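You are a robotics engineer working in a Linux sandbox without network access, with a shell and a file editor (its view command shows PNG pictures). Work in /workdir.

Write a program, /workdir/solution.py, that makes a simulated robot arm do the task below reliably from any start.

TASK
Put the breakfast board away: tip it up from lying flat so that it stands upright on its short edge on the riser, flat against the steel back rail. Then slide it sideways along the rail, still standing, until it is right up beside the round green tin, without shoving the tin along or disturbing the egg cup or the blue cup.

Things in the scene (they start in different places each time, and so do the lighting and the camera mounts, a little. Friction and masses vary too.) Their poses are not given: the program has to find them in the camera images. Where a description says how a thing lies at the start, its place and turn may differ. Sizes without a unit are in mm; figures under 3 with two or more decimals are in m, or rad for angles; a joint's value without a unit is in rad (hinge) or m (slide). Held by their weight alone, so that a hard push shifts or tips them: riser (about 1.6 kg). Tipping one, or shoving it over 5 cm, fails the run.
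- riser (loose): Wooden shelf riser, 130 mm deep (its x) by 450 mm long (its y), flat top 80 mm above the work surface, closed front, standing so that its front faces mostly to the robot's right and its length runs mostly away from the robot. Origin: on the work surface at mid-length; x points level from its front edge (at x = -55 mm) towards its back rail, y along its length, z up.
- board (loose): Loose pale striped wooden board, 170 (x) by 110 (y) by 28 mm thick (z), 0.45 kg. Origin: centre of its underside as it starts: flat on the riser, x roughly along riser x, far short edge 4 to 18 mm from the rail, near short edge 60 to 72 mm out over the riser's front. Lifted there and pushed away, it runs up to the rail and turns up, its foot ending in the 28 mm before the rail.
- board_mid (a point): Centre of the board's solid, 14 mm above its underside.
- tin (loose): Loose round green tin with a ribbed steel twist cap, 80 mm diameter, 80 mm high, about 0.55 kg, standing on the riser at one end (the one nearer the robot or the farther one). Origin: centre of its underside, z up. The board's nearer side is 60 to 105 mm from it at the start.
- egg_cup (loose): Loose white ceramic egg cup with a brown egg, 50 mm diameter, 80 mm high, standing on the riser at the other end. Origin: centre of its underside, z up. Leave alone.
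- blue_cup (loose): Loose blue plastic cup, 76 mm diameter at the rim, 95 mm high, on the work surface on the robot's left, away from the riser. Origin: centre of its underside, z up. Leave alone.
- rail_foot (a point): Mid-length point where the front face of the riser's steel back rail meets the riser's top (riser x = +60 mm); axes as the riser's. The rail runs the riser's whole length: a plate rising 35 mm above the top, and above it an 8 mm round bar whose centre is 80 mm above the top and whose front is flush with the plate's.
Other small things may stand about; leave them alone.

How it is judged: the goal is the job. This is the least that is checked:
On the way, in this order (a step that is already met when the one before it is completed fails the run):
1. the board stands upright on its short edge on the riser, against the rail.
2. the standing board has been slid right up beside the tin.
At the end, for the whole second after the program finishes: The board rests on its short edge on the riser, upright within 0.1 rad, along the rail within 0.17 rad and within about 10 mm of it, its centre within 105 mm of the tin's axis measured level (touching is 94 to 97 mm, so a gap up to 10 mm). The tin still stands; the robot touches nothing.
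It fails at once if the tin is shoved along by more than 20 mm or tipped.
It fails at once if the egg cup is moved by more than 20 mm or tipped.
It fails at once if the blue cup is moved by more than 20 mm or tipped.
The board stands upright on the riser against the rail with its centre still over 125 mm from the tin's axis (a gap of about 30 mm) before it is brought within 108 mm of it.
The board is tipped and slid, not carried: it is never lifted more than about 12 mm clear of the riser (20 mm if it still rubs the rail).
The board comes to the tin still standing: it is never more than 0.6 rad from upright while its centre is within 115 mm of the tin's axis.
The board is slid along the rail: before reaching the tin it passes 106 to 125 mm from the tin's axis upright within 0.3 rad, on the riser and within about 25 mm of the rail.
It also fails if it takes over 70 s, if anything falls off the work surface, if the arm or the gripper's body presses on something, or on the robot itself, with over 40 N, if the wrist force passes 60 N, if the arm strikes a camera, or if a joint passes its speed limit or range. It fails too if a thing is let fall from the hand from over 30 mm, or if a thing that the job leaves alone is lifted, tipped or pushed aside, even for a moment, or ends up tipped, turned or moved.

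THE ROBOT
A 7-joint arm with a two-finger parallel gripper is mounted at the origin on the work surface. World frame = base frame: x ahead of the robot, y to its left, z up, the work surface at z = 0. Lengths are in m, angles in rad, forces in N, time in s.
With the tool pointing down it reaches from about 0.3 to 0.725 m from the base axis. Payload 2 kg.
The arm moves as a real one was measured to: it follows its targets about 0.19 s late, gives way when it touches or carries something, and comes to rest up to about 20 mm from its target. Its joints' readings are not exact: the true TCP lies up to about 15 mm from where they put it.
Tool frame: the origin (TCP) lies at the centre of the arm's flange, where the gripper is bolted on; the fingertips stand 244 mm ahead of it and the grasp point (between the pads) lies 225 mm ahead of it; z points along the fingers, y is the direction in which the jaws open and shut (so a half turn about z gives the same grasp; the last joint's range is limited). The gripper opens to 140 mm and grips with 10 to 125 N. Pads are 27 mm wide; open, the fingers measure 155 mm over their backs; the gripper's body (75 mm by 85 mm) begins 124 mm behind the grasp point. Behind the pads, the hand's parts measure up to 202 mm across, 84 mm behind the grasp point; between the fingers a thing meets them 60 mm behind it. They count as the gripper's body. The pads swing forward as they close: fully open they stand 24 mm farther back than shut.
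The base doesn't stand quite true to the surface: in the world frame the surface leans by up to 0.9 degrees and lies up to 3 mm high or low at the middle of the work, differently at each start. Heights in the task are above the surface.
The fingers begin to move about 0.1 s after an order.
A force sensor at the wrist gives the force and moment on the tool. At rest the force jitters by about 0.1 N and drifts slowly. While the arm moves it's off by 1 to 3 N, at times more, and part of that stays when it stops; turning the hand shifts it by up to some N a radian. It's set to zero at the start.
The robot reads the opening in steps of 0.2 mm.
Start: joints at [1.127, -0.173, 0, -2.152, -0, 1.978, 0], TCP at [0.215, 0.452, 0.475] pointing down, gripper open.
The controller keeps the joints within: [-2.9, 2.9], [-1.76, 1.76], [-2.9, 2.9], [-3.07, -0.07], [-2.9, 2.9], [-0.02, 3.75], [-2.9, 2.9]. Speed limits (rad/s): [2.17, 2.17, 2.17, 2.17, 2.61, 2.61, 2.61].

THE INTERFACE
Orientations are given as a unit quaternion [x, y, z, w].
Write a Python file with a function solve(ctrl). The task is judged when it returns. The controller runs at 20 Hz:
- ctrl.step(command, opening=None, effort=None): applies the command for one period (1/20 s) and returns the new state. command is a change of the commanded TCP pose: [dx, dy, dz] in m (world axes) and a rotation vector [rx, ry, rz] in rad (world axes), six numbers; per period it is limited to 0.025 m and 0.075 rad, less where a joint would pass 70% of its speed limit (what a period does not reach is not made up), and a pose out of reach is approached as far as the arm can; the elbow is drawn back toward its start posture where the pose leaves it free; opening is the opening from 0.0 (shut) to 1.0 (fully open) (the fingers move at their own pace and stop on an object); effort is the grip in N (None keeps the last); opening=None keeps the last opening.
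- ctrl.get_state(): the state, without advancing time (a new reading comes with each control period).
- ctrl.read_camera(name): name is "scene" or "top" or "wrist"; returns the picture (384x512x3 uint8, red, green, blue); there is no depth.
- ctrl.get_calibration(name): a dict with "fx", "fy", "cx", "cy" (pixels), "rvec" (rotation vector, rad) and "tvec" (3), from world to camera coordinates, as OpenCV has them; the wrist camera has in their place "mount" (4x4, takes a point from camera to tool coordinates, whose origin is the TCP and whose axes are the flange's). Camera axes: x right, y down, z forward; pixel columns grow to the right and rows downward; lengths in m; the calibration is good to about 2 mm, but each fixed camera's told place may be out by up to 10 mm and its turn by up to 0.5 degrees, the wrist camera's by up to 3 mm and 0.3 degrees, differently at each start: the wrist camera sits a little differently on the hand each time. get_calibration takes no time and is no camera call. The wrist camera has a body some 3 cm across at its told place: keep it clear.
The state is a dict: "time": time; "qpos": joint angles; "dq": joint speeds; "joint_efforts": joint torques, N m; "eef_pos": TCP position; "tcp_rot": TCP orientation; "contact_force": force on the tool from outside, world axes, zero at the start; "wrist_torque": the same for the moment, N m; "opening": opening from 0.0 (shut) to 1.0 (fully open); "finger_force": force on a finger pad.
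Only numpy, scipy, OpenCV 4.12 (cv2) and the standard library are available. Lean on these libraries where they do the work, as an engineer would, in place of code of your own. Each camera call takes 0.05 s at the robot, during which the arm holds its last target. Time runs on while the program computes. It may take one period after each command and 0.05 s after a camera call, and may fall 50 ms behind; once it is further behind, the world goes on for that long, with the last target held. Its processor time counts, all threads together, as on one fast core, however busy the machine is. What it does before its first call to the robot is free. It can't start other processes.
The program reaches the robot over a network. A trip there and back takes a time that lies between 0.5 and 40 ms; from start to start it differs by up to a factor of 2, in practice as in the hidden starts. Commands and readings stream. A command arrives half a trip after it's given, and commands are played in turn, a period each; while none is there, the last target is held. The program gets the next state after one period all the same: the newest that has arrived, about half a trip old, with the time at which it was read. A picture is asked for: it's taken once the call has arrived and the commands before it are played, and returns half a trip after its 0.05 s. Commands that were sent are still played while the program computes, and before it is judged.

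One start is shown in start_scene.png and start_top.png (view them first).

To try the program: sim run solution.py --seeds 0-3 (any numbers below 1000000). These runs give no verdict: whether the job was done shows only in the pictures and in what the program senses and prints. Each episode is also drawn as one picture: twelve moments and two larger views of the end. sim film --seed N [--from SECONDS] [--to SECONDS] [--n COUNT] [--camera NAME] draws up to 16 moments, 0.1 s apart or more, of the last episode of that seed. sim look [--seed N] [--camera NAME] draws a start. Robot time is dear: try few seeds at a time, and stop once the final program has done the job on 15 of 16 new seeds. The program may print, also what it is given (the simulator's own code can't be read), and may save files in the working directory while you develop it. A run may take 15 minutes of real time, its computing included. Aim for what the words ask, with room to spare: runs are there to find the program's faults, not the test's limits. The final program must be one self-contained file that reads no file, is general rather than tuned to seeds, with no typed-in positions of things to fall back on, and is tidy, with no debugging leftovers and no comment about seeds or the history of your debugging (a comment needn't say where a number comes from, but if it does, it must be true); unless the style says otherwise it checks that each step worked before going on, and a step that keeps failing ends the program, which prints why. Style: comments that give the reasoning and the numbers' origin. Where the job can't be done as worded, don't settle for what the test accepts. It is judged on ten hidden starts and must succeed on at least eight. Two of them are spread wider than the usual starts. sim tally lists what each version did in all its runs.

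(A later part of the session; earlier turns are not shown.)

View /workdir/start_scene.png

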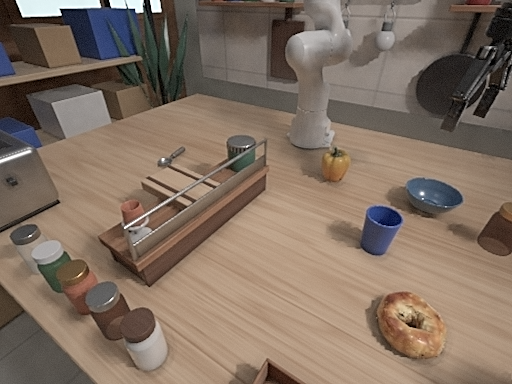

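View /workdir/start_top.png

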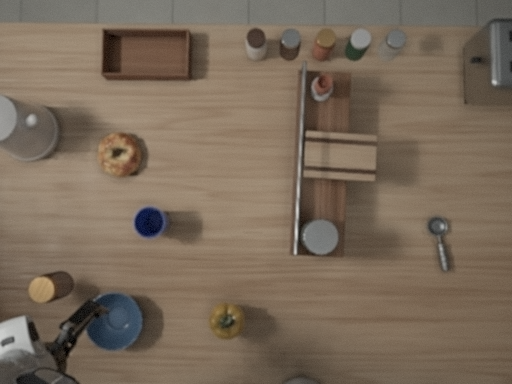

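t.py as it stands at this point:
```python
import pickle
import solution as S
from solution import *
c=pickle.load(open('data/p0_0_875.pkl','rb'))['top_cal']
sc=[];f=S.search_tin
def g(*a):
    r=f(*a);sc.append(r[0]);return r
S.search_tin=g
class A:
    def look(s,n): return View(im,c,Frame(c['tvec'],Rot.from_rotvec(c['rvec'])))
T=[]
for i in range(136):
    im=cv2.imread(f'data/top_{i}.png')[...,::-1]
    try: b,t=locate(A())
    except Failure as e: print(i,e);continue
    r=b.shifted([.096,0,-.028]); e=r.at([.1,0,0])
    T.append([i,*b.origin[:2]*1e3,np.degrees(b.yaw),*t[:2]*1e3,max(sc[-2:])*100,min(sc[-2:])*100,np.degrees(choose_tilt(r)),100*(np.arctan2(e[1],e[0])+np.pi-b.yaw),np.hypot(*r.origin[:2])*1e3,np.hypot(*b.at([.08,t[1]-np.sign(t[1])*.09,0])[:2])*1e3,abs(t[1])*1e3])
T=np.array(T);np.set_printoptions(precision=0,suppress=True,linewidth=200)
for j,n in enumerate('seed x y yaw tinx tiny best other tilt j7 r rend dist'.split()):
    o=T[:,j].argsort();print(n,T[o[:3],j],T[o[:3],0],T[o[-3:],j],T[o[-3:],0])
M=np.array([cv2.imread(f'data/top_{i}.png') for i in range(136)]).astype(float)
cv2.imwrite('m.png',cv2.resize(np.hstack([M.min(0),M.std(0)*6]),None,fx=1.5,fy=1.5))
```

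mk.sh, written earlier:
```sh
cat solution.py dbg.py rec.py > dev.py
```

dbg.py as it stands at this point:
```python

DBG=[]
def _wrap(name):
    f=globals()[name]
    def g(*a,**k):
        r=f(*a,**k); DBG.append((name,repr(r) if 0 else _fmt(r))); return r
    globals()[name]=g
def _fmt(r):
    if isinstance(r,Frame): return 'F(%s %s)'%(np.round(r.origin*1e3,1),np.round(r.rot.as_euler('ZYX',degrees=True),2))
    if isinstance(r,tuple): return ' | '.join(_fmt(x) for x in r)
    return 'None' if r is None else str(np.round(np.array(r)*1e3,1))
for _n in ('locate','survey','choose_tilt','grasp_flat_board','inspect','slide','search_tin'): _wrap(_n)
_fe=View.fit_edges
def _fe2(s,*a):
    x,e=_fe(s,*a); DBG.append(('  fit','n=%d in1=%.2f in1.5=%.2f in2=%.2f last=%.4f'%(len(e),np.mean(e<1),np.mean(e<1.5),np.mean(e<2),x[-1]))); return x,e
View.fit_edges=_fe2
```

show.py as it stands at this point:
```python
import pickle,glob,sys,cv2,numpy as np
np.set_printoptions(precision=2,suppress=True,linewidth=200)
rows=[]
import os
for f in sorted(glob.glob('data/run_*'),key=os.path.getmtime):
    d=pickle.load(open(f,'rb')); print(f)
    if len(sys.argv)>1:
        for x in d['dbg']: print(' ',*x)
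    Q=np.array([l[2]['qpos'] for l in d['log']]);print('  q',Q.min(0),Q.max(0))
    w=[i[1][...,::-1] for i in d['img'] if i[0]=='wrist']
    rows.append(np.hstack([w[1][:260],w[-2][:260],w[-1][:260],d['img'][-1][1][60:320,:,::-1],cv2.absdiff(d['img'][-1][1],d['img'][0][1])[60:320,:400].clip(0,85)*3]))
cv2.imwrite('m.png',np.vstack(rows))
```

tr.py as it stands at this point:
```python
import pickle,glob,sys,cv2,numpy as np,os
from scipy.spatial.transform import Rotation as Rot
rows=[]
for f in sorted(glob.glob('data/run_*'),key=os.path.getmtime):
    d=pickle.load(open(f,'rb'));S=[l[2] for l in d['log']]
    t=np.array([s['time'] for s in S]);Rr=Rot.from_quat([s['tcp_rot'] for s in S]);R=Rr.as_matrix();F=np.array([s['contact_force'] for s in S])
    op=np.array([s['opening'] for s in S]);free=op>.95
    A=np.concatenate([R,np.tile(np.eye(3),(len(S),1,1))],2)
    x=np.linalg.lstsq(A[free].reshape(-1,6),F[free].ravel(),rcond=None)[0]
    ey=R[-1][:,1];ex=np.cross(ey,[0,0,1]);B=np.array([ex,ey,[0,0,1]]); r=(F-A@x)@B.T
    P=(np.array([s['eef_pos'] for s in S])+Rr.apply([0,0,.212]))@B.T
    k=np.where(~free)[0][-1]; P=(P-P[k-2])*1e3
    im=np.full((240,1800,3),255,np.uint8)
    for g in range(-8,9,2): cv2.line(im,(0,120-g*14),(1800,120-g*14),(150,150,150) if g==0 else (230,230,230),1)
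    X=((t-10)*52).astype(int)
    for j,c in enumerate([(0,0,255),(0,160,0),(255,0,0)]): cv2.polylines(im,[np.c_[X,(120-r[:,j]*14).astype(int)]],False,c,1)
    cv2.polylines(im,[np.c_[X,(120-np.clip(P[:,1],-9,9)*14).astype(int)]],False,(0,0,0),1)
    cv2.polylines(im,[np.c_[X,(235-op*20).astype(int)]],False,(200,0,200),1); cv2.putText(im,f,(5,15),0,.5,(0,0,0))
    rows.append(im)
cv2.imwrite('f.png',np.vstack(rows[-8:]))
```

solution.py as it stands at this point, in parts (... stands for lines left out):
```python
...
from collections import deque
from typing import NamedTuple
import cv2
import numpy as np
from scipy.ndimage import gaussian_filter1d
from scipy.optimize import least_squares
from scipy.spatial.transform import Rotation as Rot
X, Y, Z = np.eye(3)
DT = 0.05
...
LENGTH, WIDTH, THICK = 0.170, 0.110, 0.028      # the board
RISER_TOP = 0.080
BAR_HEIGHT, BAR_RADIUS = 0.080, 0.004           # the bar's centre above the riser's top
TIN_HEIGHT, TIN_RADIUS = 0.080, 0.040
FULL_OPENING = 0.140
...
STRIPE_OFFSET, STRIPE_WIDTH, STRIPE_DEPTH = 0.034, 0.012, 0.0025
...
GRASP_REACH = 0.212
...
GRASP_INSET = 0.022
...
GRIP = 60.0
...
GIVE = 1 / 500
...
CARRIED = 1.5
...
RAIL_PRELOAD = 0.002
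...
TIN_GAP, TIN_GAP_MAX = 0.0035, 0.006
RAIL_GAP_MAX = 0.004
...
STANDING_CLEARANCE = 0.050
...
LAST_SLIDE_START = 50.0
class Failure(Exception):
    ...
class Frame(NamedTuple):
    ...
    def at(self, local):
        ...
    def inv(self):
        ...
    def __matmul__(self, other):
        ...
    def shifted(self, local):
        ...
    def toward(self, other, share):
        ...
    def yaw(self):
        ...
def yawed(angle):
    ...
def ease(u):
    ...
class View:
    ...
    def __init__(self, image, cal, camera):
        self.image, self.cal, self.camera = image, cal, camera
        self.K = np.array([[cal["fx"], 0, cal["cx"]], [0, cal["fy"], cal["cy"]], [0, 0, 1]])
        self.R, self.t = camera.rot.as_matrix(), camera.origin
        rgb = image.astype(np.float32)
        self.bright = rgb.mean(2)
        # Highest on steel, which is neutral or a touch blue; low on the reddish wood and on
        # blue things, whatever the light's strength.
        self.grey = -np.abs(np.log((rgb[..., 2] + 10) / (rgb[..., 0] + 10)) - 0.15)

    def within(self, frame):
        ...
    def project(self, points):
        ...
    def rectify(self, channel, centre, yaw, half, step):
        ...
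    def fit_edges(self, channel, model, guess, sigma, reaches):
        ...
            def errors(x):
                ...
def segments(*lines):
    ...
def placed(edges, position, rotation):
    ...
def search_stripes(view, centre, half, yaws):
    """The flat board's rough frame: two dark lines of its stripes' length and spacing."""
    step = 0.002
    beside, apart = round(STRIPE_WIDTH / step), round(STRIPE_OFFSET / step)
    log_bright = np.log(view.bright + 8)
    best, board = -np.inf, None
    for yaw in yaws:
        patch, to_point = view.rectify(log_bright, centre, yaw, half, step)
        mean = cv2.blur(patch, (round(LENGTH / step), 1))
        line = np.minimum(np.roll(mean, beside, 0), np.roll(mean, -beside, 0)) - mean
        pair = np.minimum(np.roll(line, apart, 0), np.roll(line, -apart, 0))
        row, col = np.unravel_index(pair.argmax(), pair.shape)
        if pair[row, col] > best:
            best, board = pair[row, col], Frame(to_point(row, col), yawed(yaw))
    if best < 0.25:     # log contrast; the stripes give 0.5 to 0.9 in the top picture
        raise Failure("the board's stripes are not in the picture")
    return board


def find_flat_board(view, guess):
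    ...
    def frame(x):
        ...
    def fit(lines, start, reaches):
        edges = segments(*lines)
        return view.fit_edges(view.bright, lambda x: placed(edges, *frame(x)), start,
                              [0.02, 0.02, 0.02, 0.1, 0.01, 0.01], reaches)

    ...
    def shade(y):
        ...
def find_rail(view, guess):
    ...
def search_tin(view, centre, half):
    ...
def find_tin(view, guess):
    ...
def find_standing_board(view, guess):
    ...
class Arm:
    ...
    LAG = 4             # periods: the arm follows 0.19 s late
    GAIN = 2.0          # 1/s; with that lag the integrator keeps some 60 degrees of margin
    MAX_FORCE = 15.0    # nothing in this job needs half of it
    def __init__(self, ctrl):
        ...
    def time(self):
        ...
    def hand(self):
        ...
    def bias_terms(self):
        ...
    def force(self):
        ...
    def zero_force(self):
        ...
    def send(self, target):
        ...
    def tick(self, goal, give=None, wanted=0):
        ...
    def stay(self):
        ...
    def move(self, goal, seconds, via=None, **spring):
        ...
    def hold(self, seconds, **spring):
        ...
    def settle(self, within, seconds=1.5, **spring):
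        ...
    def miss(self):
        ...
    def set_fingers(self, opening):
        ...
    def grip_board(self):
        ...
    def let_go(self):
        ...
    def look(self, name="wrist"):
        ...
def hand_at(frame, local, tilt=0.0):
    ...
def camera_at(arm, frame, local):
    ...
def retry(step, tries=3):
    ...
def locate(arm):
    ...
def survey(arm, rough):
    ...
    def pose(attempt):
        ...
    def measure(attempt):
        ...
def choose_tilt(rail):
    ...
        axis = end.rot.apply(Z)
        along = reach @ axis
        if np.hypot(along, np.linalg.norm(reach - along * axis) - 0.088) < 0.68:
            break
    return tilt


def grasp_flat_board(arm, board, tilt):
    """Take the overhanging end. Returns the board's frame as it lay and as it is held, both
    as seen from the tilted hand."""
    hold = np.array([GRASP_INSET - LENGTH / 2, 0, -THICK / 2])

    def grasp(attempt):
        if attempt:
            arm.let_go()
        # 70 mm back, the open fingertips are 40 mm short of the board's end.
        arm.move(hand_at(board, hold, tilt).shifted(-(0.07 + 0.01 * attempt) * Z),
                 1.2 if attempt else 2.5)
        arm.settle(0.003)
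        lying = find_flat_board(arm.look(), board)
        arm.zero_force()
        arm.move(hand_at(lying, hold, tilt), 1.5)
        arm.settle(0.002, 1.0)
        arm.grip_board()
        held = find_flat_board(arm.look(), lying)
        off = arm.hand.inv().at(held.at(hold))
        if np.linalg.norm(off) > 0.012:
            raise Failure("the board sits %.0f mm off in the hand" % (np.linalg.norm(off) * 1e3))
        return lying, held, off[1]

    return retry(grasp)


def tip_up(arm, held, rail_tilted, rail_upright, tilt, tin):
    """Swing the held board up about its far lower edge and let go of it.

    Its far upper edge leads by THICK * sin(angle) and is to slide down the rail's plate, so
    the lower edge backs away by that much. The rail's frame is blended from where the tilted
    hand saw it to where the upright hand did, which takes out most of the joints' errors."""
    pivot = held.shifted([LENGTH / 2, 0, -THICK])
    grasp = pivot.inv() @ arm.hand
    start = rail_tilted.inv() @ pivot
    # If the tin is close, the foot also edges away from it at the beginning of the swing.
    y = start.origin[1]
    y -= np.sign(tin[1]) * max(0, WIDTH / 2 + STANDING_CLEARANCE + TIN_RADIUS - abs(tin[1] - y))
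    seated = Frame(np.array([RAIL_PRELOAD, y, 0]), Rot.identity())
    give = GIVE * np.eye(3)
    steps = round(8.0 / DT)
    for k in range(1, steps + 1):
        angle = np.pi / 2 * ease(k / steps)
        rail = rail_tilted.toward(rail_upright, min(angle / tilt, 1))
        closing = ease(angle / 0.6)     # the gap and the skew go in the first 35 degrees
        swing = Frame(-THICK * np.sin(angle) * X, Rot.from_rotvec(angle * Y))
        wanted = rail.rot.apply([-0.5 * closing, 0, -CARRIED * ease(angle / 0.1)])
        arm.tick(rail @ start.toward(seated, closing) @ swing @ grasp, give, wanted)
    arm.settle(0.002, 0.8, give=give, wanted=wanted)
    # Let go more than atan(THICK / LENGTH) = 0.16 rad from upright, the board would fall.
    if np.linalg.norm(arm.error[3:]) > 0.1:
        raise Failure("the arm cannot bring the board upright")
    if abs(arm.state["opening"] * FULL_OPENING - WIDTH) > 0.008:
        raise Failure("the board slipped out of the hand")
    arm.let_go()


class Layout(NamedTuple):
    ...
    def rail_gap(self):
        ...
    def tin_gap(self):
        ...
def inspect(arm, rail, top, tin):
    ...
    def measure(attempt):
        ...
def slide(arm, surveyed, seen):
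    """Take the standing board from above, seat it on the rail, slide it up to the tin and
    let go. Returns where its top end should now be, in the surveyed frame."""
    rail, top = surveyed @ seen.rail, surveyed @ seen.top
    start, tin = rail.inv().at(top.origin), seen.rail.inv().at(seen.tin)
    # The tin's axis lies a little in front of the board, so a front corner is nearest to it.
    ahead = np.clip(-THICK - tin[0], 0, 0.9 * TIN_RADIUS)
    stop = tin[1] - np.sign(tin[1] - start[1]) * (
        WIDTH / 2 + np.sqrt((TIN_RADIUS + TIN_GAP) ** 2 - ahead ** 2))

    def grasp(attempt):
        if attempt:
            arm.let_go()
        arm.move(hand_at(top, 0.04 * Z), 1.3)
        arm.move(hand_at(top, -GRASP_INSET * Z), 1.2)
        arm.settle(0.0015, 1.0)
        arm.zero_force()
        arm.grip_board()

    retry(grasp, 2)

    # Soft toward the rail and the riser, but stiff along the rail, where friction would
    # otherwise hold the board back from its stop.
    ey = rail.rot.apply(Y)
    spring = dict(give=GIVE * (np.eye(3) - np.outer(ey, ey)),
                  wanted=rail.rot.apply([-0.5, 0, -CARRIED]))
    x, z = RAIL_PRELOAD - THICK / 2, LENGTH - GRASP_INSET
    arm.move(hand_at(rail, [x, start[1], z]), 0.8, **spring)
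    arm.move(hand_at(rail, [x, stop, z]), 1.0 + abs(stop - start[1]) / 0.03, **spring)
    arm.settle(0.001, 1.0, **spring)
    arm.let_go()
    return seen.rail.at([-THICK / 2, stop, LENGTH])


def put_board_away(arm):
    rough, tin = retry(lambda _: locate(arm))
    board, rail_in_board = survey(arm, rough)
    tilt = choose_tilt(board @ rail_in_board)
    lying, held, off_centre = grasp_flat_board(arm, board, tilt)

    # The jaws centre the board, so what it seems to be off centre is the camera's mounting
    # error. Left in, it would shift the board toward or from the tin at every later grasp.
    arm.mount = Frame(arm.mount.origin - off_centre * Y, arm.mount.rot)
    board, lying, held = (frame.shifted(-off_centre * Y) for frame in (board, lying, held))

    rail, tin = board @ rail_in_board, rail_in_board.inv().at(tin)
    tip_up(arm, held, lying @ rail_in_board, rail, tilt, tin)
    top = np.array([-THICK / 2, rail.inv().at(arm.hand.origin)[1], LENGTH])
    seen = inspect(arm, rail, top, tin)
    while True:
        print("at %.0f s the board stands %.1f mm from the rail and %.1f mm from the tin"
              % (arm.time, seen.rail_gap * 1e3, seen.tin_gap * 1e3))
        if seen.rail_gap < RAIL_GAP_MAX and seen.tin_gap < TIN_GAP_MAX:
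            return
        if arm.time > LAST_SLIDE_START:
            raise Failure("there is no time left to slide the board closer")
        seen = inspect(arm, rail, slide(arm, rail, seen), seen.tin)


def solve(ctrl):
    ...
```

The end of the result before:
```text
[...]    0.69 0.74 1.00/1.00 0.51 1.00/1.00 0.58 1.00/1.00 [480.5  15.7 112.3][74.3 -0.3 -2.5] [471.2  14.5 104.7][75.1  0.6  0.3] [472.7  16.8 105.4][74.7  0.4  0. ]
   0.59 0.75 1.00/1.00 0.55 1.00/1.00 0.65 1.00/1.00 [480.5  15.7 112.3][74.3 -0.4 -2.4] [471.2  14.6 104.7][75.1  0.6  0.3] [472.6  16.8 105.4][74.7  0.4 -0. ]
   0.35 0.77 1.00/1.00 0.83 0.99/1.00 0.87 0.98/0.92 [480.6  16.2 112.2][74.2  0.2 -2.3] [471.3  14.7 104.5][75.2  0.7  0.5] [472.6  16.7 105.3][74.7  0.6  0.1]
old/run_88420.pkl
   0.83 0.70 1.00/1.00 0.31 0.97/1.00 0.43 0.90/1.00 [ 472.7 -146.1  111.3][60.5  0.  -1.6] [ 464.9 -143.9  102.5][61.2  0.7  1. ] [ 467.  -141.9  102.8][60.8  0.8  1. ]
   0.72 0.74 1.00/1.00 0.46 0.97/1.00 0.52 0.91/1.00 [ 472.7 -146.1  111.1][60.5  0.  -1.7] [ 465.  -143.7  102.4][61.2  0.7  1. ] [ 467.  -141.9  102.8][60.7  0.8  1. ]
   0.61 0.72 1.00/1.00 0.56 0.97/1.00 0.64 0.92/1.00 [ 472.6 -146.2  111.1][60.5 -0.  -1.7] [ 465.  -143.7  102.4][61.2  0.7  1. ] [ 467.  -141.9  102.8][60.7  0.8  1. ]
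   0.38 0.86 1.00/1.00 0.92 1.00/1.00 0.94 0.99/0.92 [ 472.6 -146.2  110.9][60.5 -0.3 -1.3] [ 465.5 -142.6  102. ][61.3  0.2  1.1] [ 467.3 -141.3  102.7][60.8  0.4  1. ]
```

```bash
cd /workdir; python3 - <<'E'
s=open('solution.py').read()
def rep(a,b,n=1):
    global s
    assert s.count(a)==n,(a,s.count(a))
    s=s.replace(a,b)
rep('''        self.bright = rgb.mean(2)
''','''        # High on the board's pale, yellowish wood. The glossy stripes glare at a low angle;
        # glare is white, so taking most of the blue from the green keeps them dark.
        self.pale = np.maximum(rgb[..., 1] - 0.85 * rgb[..., 2], 0)
''')
s=s.replace('view.bright','view.pale').replace('log_bright','log_pale')
rep("if best < 0.25:     # log contrast; the stripes give 0.5 to 0.9 in the top picture","if best < 0.15:     # log contrast; the stripes give 0.3 or more")
a=s.index('def grasp_flat_board');b=s.index('def tip_up')
g=s[a:b].replace('''        off = arm.hand.inv().at(held.at(hold))
        if np.linalg.norm(off) > 0.012:
            raise Failure("the board sits %.0f mm off in the hand" % (np.linalg.norm(off) * 1e3))
        return lying, held, off[1]
''','''        off = np.linalg.norm(held.at(hold) - arm.hand.origin)
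        if off > 0.015:
            raise Failure("the board sits %.0f mm off in the hand" % (off * 1e3))
        return lying, held
''');s=s[:a]+g+s[b:]
a=s.index('    lying, held, off_centre');b=s.index('    rail, tin = board @')
s=s[:a]+'    lying, held = grasp_flat_board(arm, board, tilt)\n'+s[b:]
rep('''        arm.zero_force()
        arm.grip_board()

    retry(grasp, 2)
''','''        arm.zero_force()
        # Shutting the jaws centres the board. Two pictures from the same posture tell by how
        # much, free of the errors in the joints and in the camera's mount.
        before = find_standing_board(arm.look().within(rail), start).origin
        arm.grip_board()
        after = find_standing_board(arm.look().within(rail), before).origin
        return after - before

    nudged = retry(grasp, 2)
    here = rail.inv().at(arm.hand.origin)
    x, y, _ = here + [RAIL_PRELOAD - THICK / 2, stop, 0] - (start + nudged)
''')
rep('''    x, z = RAIL_PRELOAD - THICK / 2, LENGTH - GRASP_INSET
    arm.move(hand_at(rail, [x, start[1], z]), 0.8, **spring)
    arm.move(hand_at(rail, [x, stop, z]), 1.0 + abs(stop - start[1]) / 0.03, **spring)
''','''    arm.move(hand_at(rail, [x, here[1], here[2]]), 0.8, **spring)
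    arm.move(hand_at(rail, [x, y, here[2]]), 1.0 + abs(y - here[1]) / 0.03, **spring)
''')
open('solution.py','w').write(s)
s=open('dbg.py').read().replace("'search_tin')","'search_tin','find_standing_board')");open('dbg.py','w').write(s)
s=open('show.py').read().replace("w[1][:260],w[-2][:260]","w[1][:260],w[-2][100:360]");open('show.py','w').write(s)
s=open('tr.py').read().replace("k=np.where(~free)[0][-1]","k=np.r_[2,np.where(~free)[0]][-1]");open('tr.py','w').write(s)
E
python3 t.py 2>/dev/null | head -8;  mv data/run_* old/; sh mk.sh; for s in 118 82 58; do sim run dev.py --seeds $s; done; python3 show.py v; python3 tr.py
```

View /workdir/m.png

View /workdir/f.png

```text
seed [0. 1. 2.] [0. 1. 2.] [133. 134. 135.] [133. 134. 135.]
x [465. 466. 466.] [ 8. 58. 48.] [632. 634. 648.] [ 76.  41. 118.]
y [-192. -179. -171.] [ 22.  17. 114.] [130. 154. 169.] [58. 84.  8.]
yaw [60. 60. 60.] [ 2.  4. 11.] [90. 90. 92.] [116. 132. 126.]
tinx [25. 27. 27.] [55.  9. 98.] [61. 61. 63.] [ 72. 133.  49.]
tiny [-196. -196. -192.] [101.  82. 131.] [192. 192. 192.] [118.  15. 108.]
best [20. 21. 23.] [100.  68.  40.] [41. 42. 42.] [29. 89. 87.]
other [4. 4. 4.] [40. 63. 79.] [12. 14. 14.] [114.  31.  16.]
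seed 118: ran (46.73 s, 0.24 s of it while the program computed)
  peaks (forces smoothed over 0.04 s; joint_speed as a share of its limit): {'wrist_N': 5.41, 'joint_speed': 0.54}
  printed:
    at 28 s the board stands 0.9 mm from the rail and 99.0 mm from the tin
    at 45 s the board stands 1.6 mm from the rail and 1.1 mm from the tin
    done
    saved 52682
seed 118 drawn, picture: /workdir/pics/film_15_118.png
1 run
seed 82: ran (46.26 s, 0.33 s of it while the program computed)
  peaks (forces smoothed over 0.04 s; joint_speed as a share of its limit): {'wrist_N': 3.78, 'joint_speed': 0.51}
  printed:
    at 28 s the board stands 2.4 mm from the rail and 102.2 mm from the tin
    at 45 s the board stands -0.9 mm from the rail and 2.7 mm from the tin
    done
    saved 89370
seed 82 drawn, picture: /workdir/pics/film_16_82.png
1 run
seed 58: ran (43.91 s, 0.19 s of it while the program computed)
  peaks (forces smoothed over 0.04 s; joint_speed as a share of its limit): {'wrist_N': 3.89, 'joint_speed': 0.51}
  printed:
    at 27 s the board stands 0.9 mm from the rail and 66.7 mm from the tin
    at 42 s the board stands -0.1 mm from the rail and 3.4 mm from the tin
    done
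    saved 77695
seed 58 drawn, picture: /workdir/pics/film_17_58.png
1 run
data/run_52682.pkl
  search_tin 99.0 | [  31. -216.   52.]
  search_tin 331.9 | [ 57. 192.  52.]
  locate F([622.1 155.9 108. ] [72.  0.  0.]) | [ 57. 192.  52.]
    fit n=80 in1=1.00 in1.5=1.00 in2=1.00 last=-0.0149
    fit n=92 in1=1.00 in1.5=1.00 in2=1.00 last=-0.0309
    fit n=80 in1=1.00 in1.5=1.00 in2=1.00 last=-0.0607
  survey F([629.4 144.3 115.5] [70.59 -0.19 -1.77]) | F([ 96.4  -0.2 -28. ] [-3.48  0.    0.  ])
  choose_tilt 1291.5
    fit n=80 in1=0.86 in1.5=0.93 in2=0.95 last=0.0225
    fit n=92 in1=1.00 in1.5=1.00 in2=1.00 last=0.0173
    fit n=80 in1=0.97 in1.5=0.99 in2=1.00 last=0.0055
    fit n=92 in1=0.98 in1.5=0.99 in2=1.00 last=0.0129
  grasp_flat_board F([620.7 145.8 107.9] [71.95  0.34  0.99]) | F([622.2 147.4 108.6] [71.69  0.46  0.74])
    fit n=64 in1=0.86 in1.5=0.97 in2=0.98 last=-0.0028
  find_standing_board F([-13.9  -4.2 169.6] [-0.16  0.    0.  ])
    fit n=80 in1=0.71 in1.5=0.78 in2=0.84 last=-0.0025
  search_tin 457.1 | [-47.  187.5  79.6]
    fit n=90 in1=0.84 in1.5=0.90 in2=0.90 last=0.0390
  inspect F([-13.9  -4.2 169.6] [-0.16  0.    0.  ]) | F([ 1.  -4.2 -0.4] [-0.14  0.    0.  ]) | [-46.3 188.5  79.6]
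    fit n=64 in1=0.81 in1.5=0.88 in2=0.92 last=-0.0006
  find_standing_board F([-14.1   3.8 170.6] [-0.03  0.    0.  ])
    fit n=64 in1=0.89 in1.5=0.97 in2=1.00 last=-0.0016
  find_standing_board F([-13.6   4.1 169.7] [-0.09  0.    0.  ])
  slide [-12.8  94.7 169.6]
    fit n=64 in1=0.88 in1.5=0.92 in2=0.97 last=-0.0051
  find_standing_board F([-14.5  96.6 172.5] [-0.29  0.    0.  ])
    fit n=80 in1=0.53 in1.5=0.62 in2=0.78 last=-0.0003
  search_tin 526.2 | [-46.3 188.5  82.5]
    fit n=90 in1=0.81 in1.5=0.91 in2=0.91 last=0.0388
  inspect F([-14.5  96.6 172.5] [-0.29  0.    0.  ]) | F([ 0.8 96.6  2.5] [-0.02  0.    0.  ]) | [-46.6 188.5  82.5]
  q [-0.66 -0.17 -0.23 -2.21 -0.2   1.48 -0.  ] [ 1.13  0.72  0.36 -0.93  1.33  2.34  2.43]
data/run_89370.pkl
  search_tin 279.7 | [  53. -196.   52.]
  search_tin 73.1 | [ 95. 164.  52.]
  locate F([575.9 -61.4 108. ] [86.  0.  0.]) | [  53. -196.   52.]
    fit n=80 in1=1.00 in1.5=1.00 in2=1.00 last=-0.0106
    fit n=92 in1=1.00 in1.5=1.00 in2=1.00 last=-0.0190
    fit n=80 in1=0.95 in1.5=1.00 in2=1.00 last=0.0290
  survey F([588.7 -72.5 117.8] [85.46  0.37 -1.09]) | F([ 96.4   0.1 -28. ] [1.66 0.   0.  ])
  choose_tilt 1047.2
    fit n=80 in1=0.91 in1.5=0.97 in2=0.97 last=-0.0434
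    fit n=92 in1=0.98 in1.5=0.99 in2=0.99 last=0.0269
    fit n=80 in1=0.95 in1.5=0.96 in2=0.99 last=-0.0127
    fit n=92 in1=0.99 in1.5=0.99 in2=1.00 last=0.0240
  grasp_flat_board F([582.5 -73.5 106.8] [86.13  1.5   1.54]) | F([581.5 -69.4 108.5] [84.74  0.98  1.37])
    fit n=64 in1=0.91 in1.5=0.92 in2=1.00 last=-0.0218
  find_standing_board F([-15.4   2.9 168.7] [-1.25  0.    0.  ])
    fit n=80 in1=0.80 in1.5=0.90 in2=0.91 last=-0.0037
  search_tin 386.3 | [ -45.1 -192.8   78.7]
    fit n=90 in1=0.84 in1.5=0.93 in2=0.96 last=0.0388
  inspect F([-15.4   2.9 168.7] [-1.25  0.    0.  ]) | F([-0.   2.9 -1.3] [-0.21  0.    0.  ]) | [ -44.  -193.4   78.7]
    fit n=64 in1=0.91 in1.5=0.94 in2=1.00 last=-0.0166
  find_standing_board F([-1.480e+01 -1.000e-01  1.711e+02] [-0.95  0.    0.  ])
    fit n=64 in1=0.81 in1.5=0.92 in2=1.00 last=-0.0148
  find_standing_board F([-15.    0.7 170.9] [-0.85  0.    0.  ])
  slide [-14.4 -97.7 168.7]
    fit n=64 in1=1.00 in1.5=1.00 in2=1.00 last=-0.0107
  find_standing_board F([-10.5 -98.7 166.6] [-0.61  0.    0.  ])
    fit n=80 in1=0.64 in1.5=0.70 in2=0.74 last=-0.0079
  search_tin 353.1 | [ -42.  -193.4   76.6]
    fit n=90 in1=0.87 in1.5=0.96 in2=0.97 last=0.0388
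  inspect F([-10.5 -98.7 166.6] [-0.61  0.    0.  ]) | F([  2.5 -98.8  -3.4] [-0.45  0.    0.  ]) | [ -41.2 -193.1   76.6]
  q [-0.88 -0.37 -0.27 -2.34 -0.54  1.31 -0.  ] [ 1.13  1.    0.31 -0.29  0.76  2.03  2.06]
data/run_77695.pkl
  search_tin 239.0 | [  53. -164.   52.]
  search_tin 62.1 | [ 83. 192.  52.]
  locate F([477.2 150.3 108. ] [66.  0.  0.]) | [  53. -164.   52.]
    fit n=80 in1=1.00 in1.5=1.00 in2=1.00 last=-0.0131
    fit n=92 in1=1.00 in1.5=1.00 in2=1.00 last=-0.0178
    fit n=80 in1=0.96 in1.5=1.00 in2=1.00 last=0.0515
  survey F([481.1 150.2 113.5] [64.52 -0.36 -1.02]) | F([ 93.8   0.1 -28. ] [2.95 0.   0.  ])
  choose_tilt 1047.2
    fit n=80 in1=0.99 in1.5=0.99 in2=1.00 last=-0.0150
    fit n=92 in1=1.00 in1.5=1.00 in2=1.00 last=0.0201
    fit n=80 in1=1.00 in1.5=1.00 in2=1.00 last=-0.0181
    fit n=92 in1=1.00 in1.5=1.00 in2=1.00 last=0.0175
  grasp_flat_board F([472.  149.8 109.7] [6.526e+01 4.000e-02 1.150e+00]) | F([473.4 150.8 110.4] [65.26  0.08  1.  ])
    fit n=64 in1=0.94 in1.5=0.97 in2=1.00 last=-0.0012
  find_standing_board F([-15.5  -2.3 168.5] [-0.07  0.    0.  ])
    fit n=80 in1=0.79 in1.5=0.79 in2=0.79 last=-0.0027
  search_tin 345.2 | [ -43.2 -161.8   78.5]
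    fit n=90 in1=0.86 in1.5=0.97 in2=1.00 last=0.0383
  inspect F([-15.5  -2.3 168.5] [-0.07  0.    0.  ]) | F([-0.7 -2.3 -1.5] [-0.16  0.    0.  ]) | [ -43.1 -163.1   78.5]
    fit n=64 in1=0.89 in1.5=0.91 in2=1.00 last=0.0074
  find_standing_board F([-13.9   2.1 171. ] [0.42 0.   0.  ])
    fit n=64 in1=0.88 in1.5=0.88 in2=1.00 last=0.0075
  find_standing_board F([-14.3   2.3 170.8] [0.43 0.   0.  ])
  slide [-14.9 -66.9 168.5]
    fit n=64 in1=0.95 in1.5=0.95 in2=1.00 last=-0.0060
  find_standing_board F([-14.6 -68.  166.6] [-0.35  0.    0.  ])
    fit n=80 in1=0.60 in1.5=0.68 in2=0.75 last=-0.0013
  search_tin 364.5 | [ -45.1 -163.1   76.6]
    fit n=90 in1=0.86 in1.5=0.96 in2=0.97 last=0.0386
  inspect F([-14.6 -68.  166.6] [-0.35  0.    0.  ]) | F([ -0.9 -68.   -3.4] [-0.07  0.    0.  ]) | [ -43.3 -163.8   76.6]
  q [-0.24 -0.44 -1.05 -2.79 -0.33  1.44 -0.  ] [ 1.13  0.45  0.28 -1.42  1.44  2.47  2.59]
```

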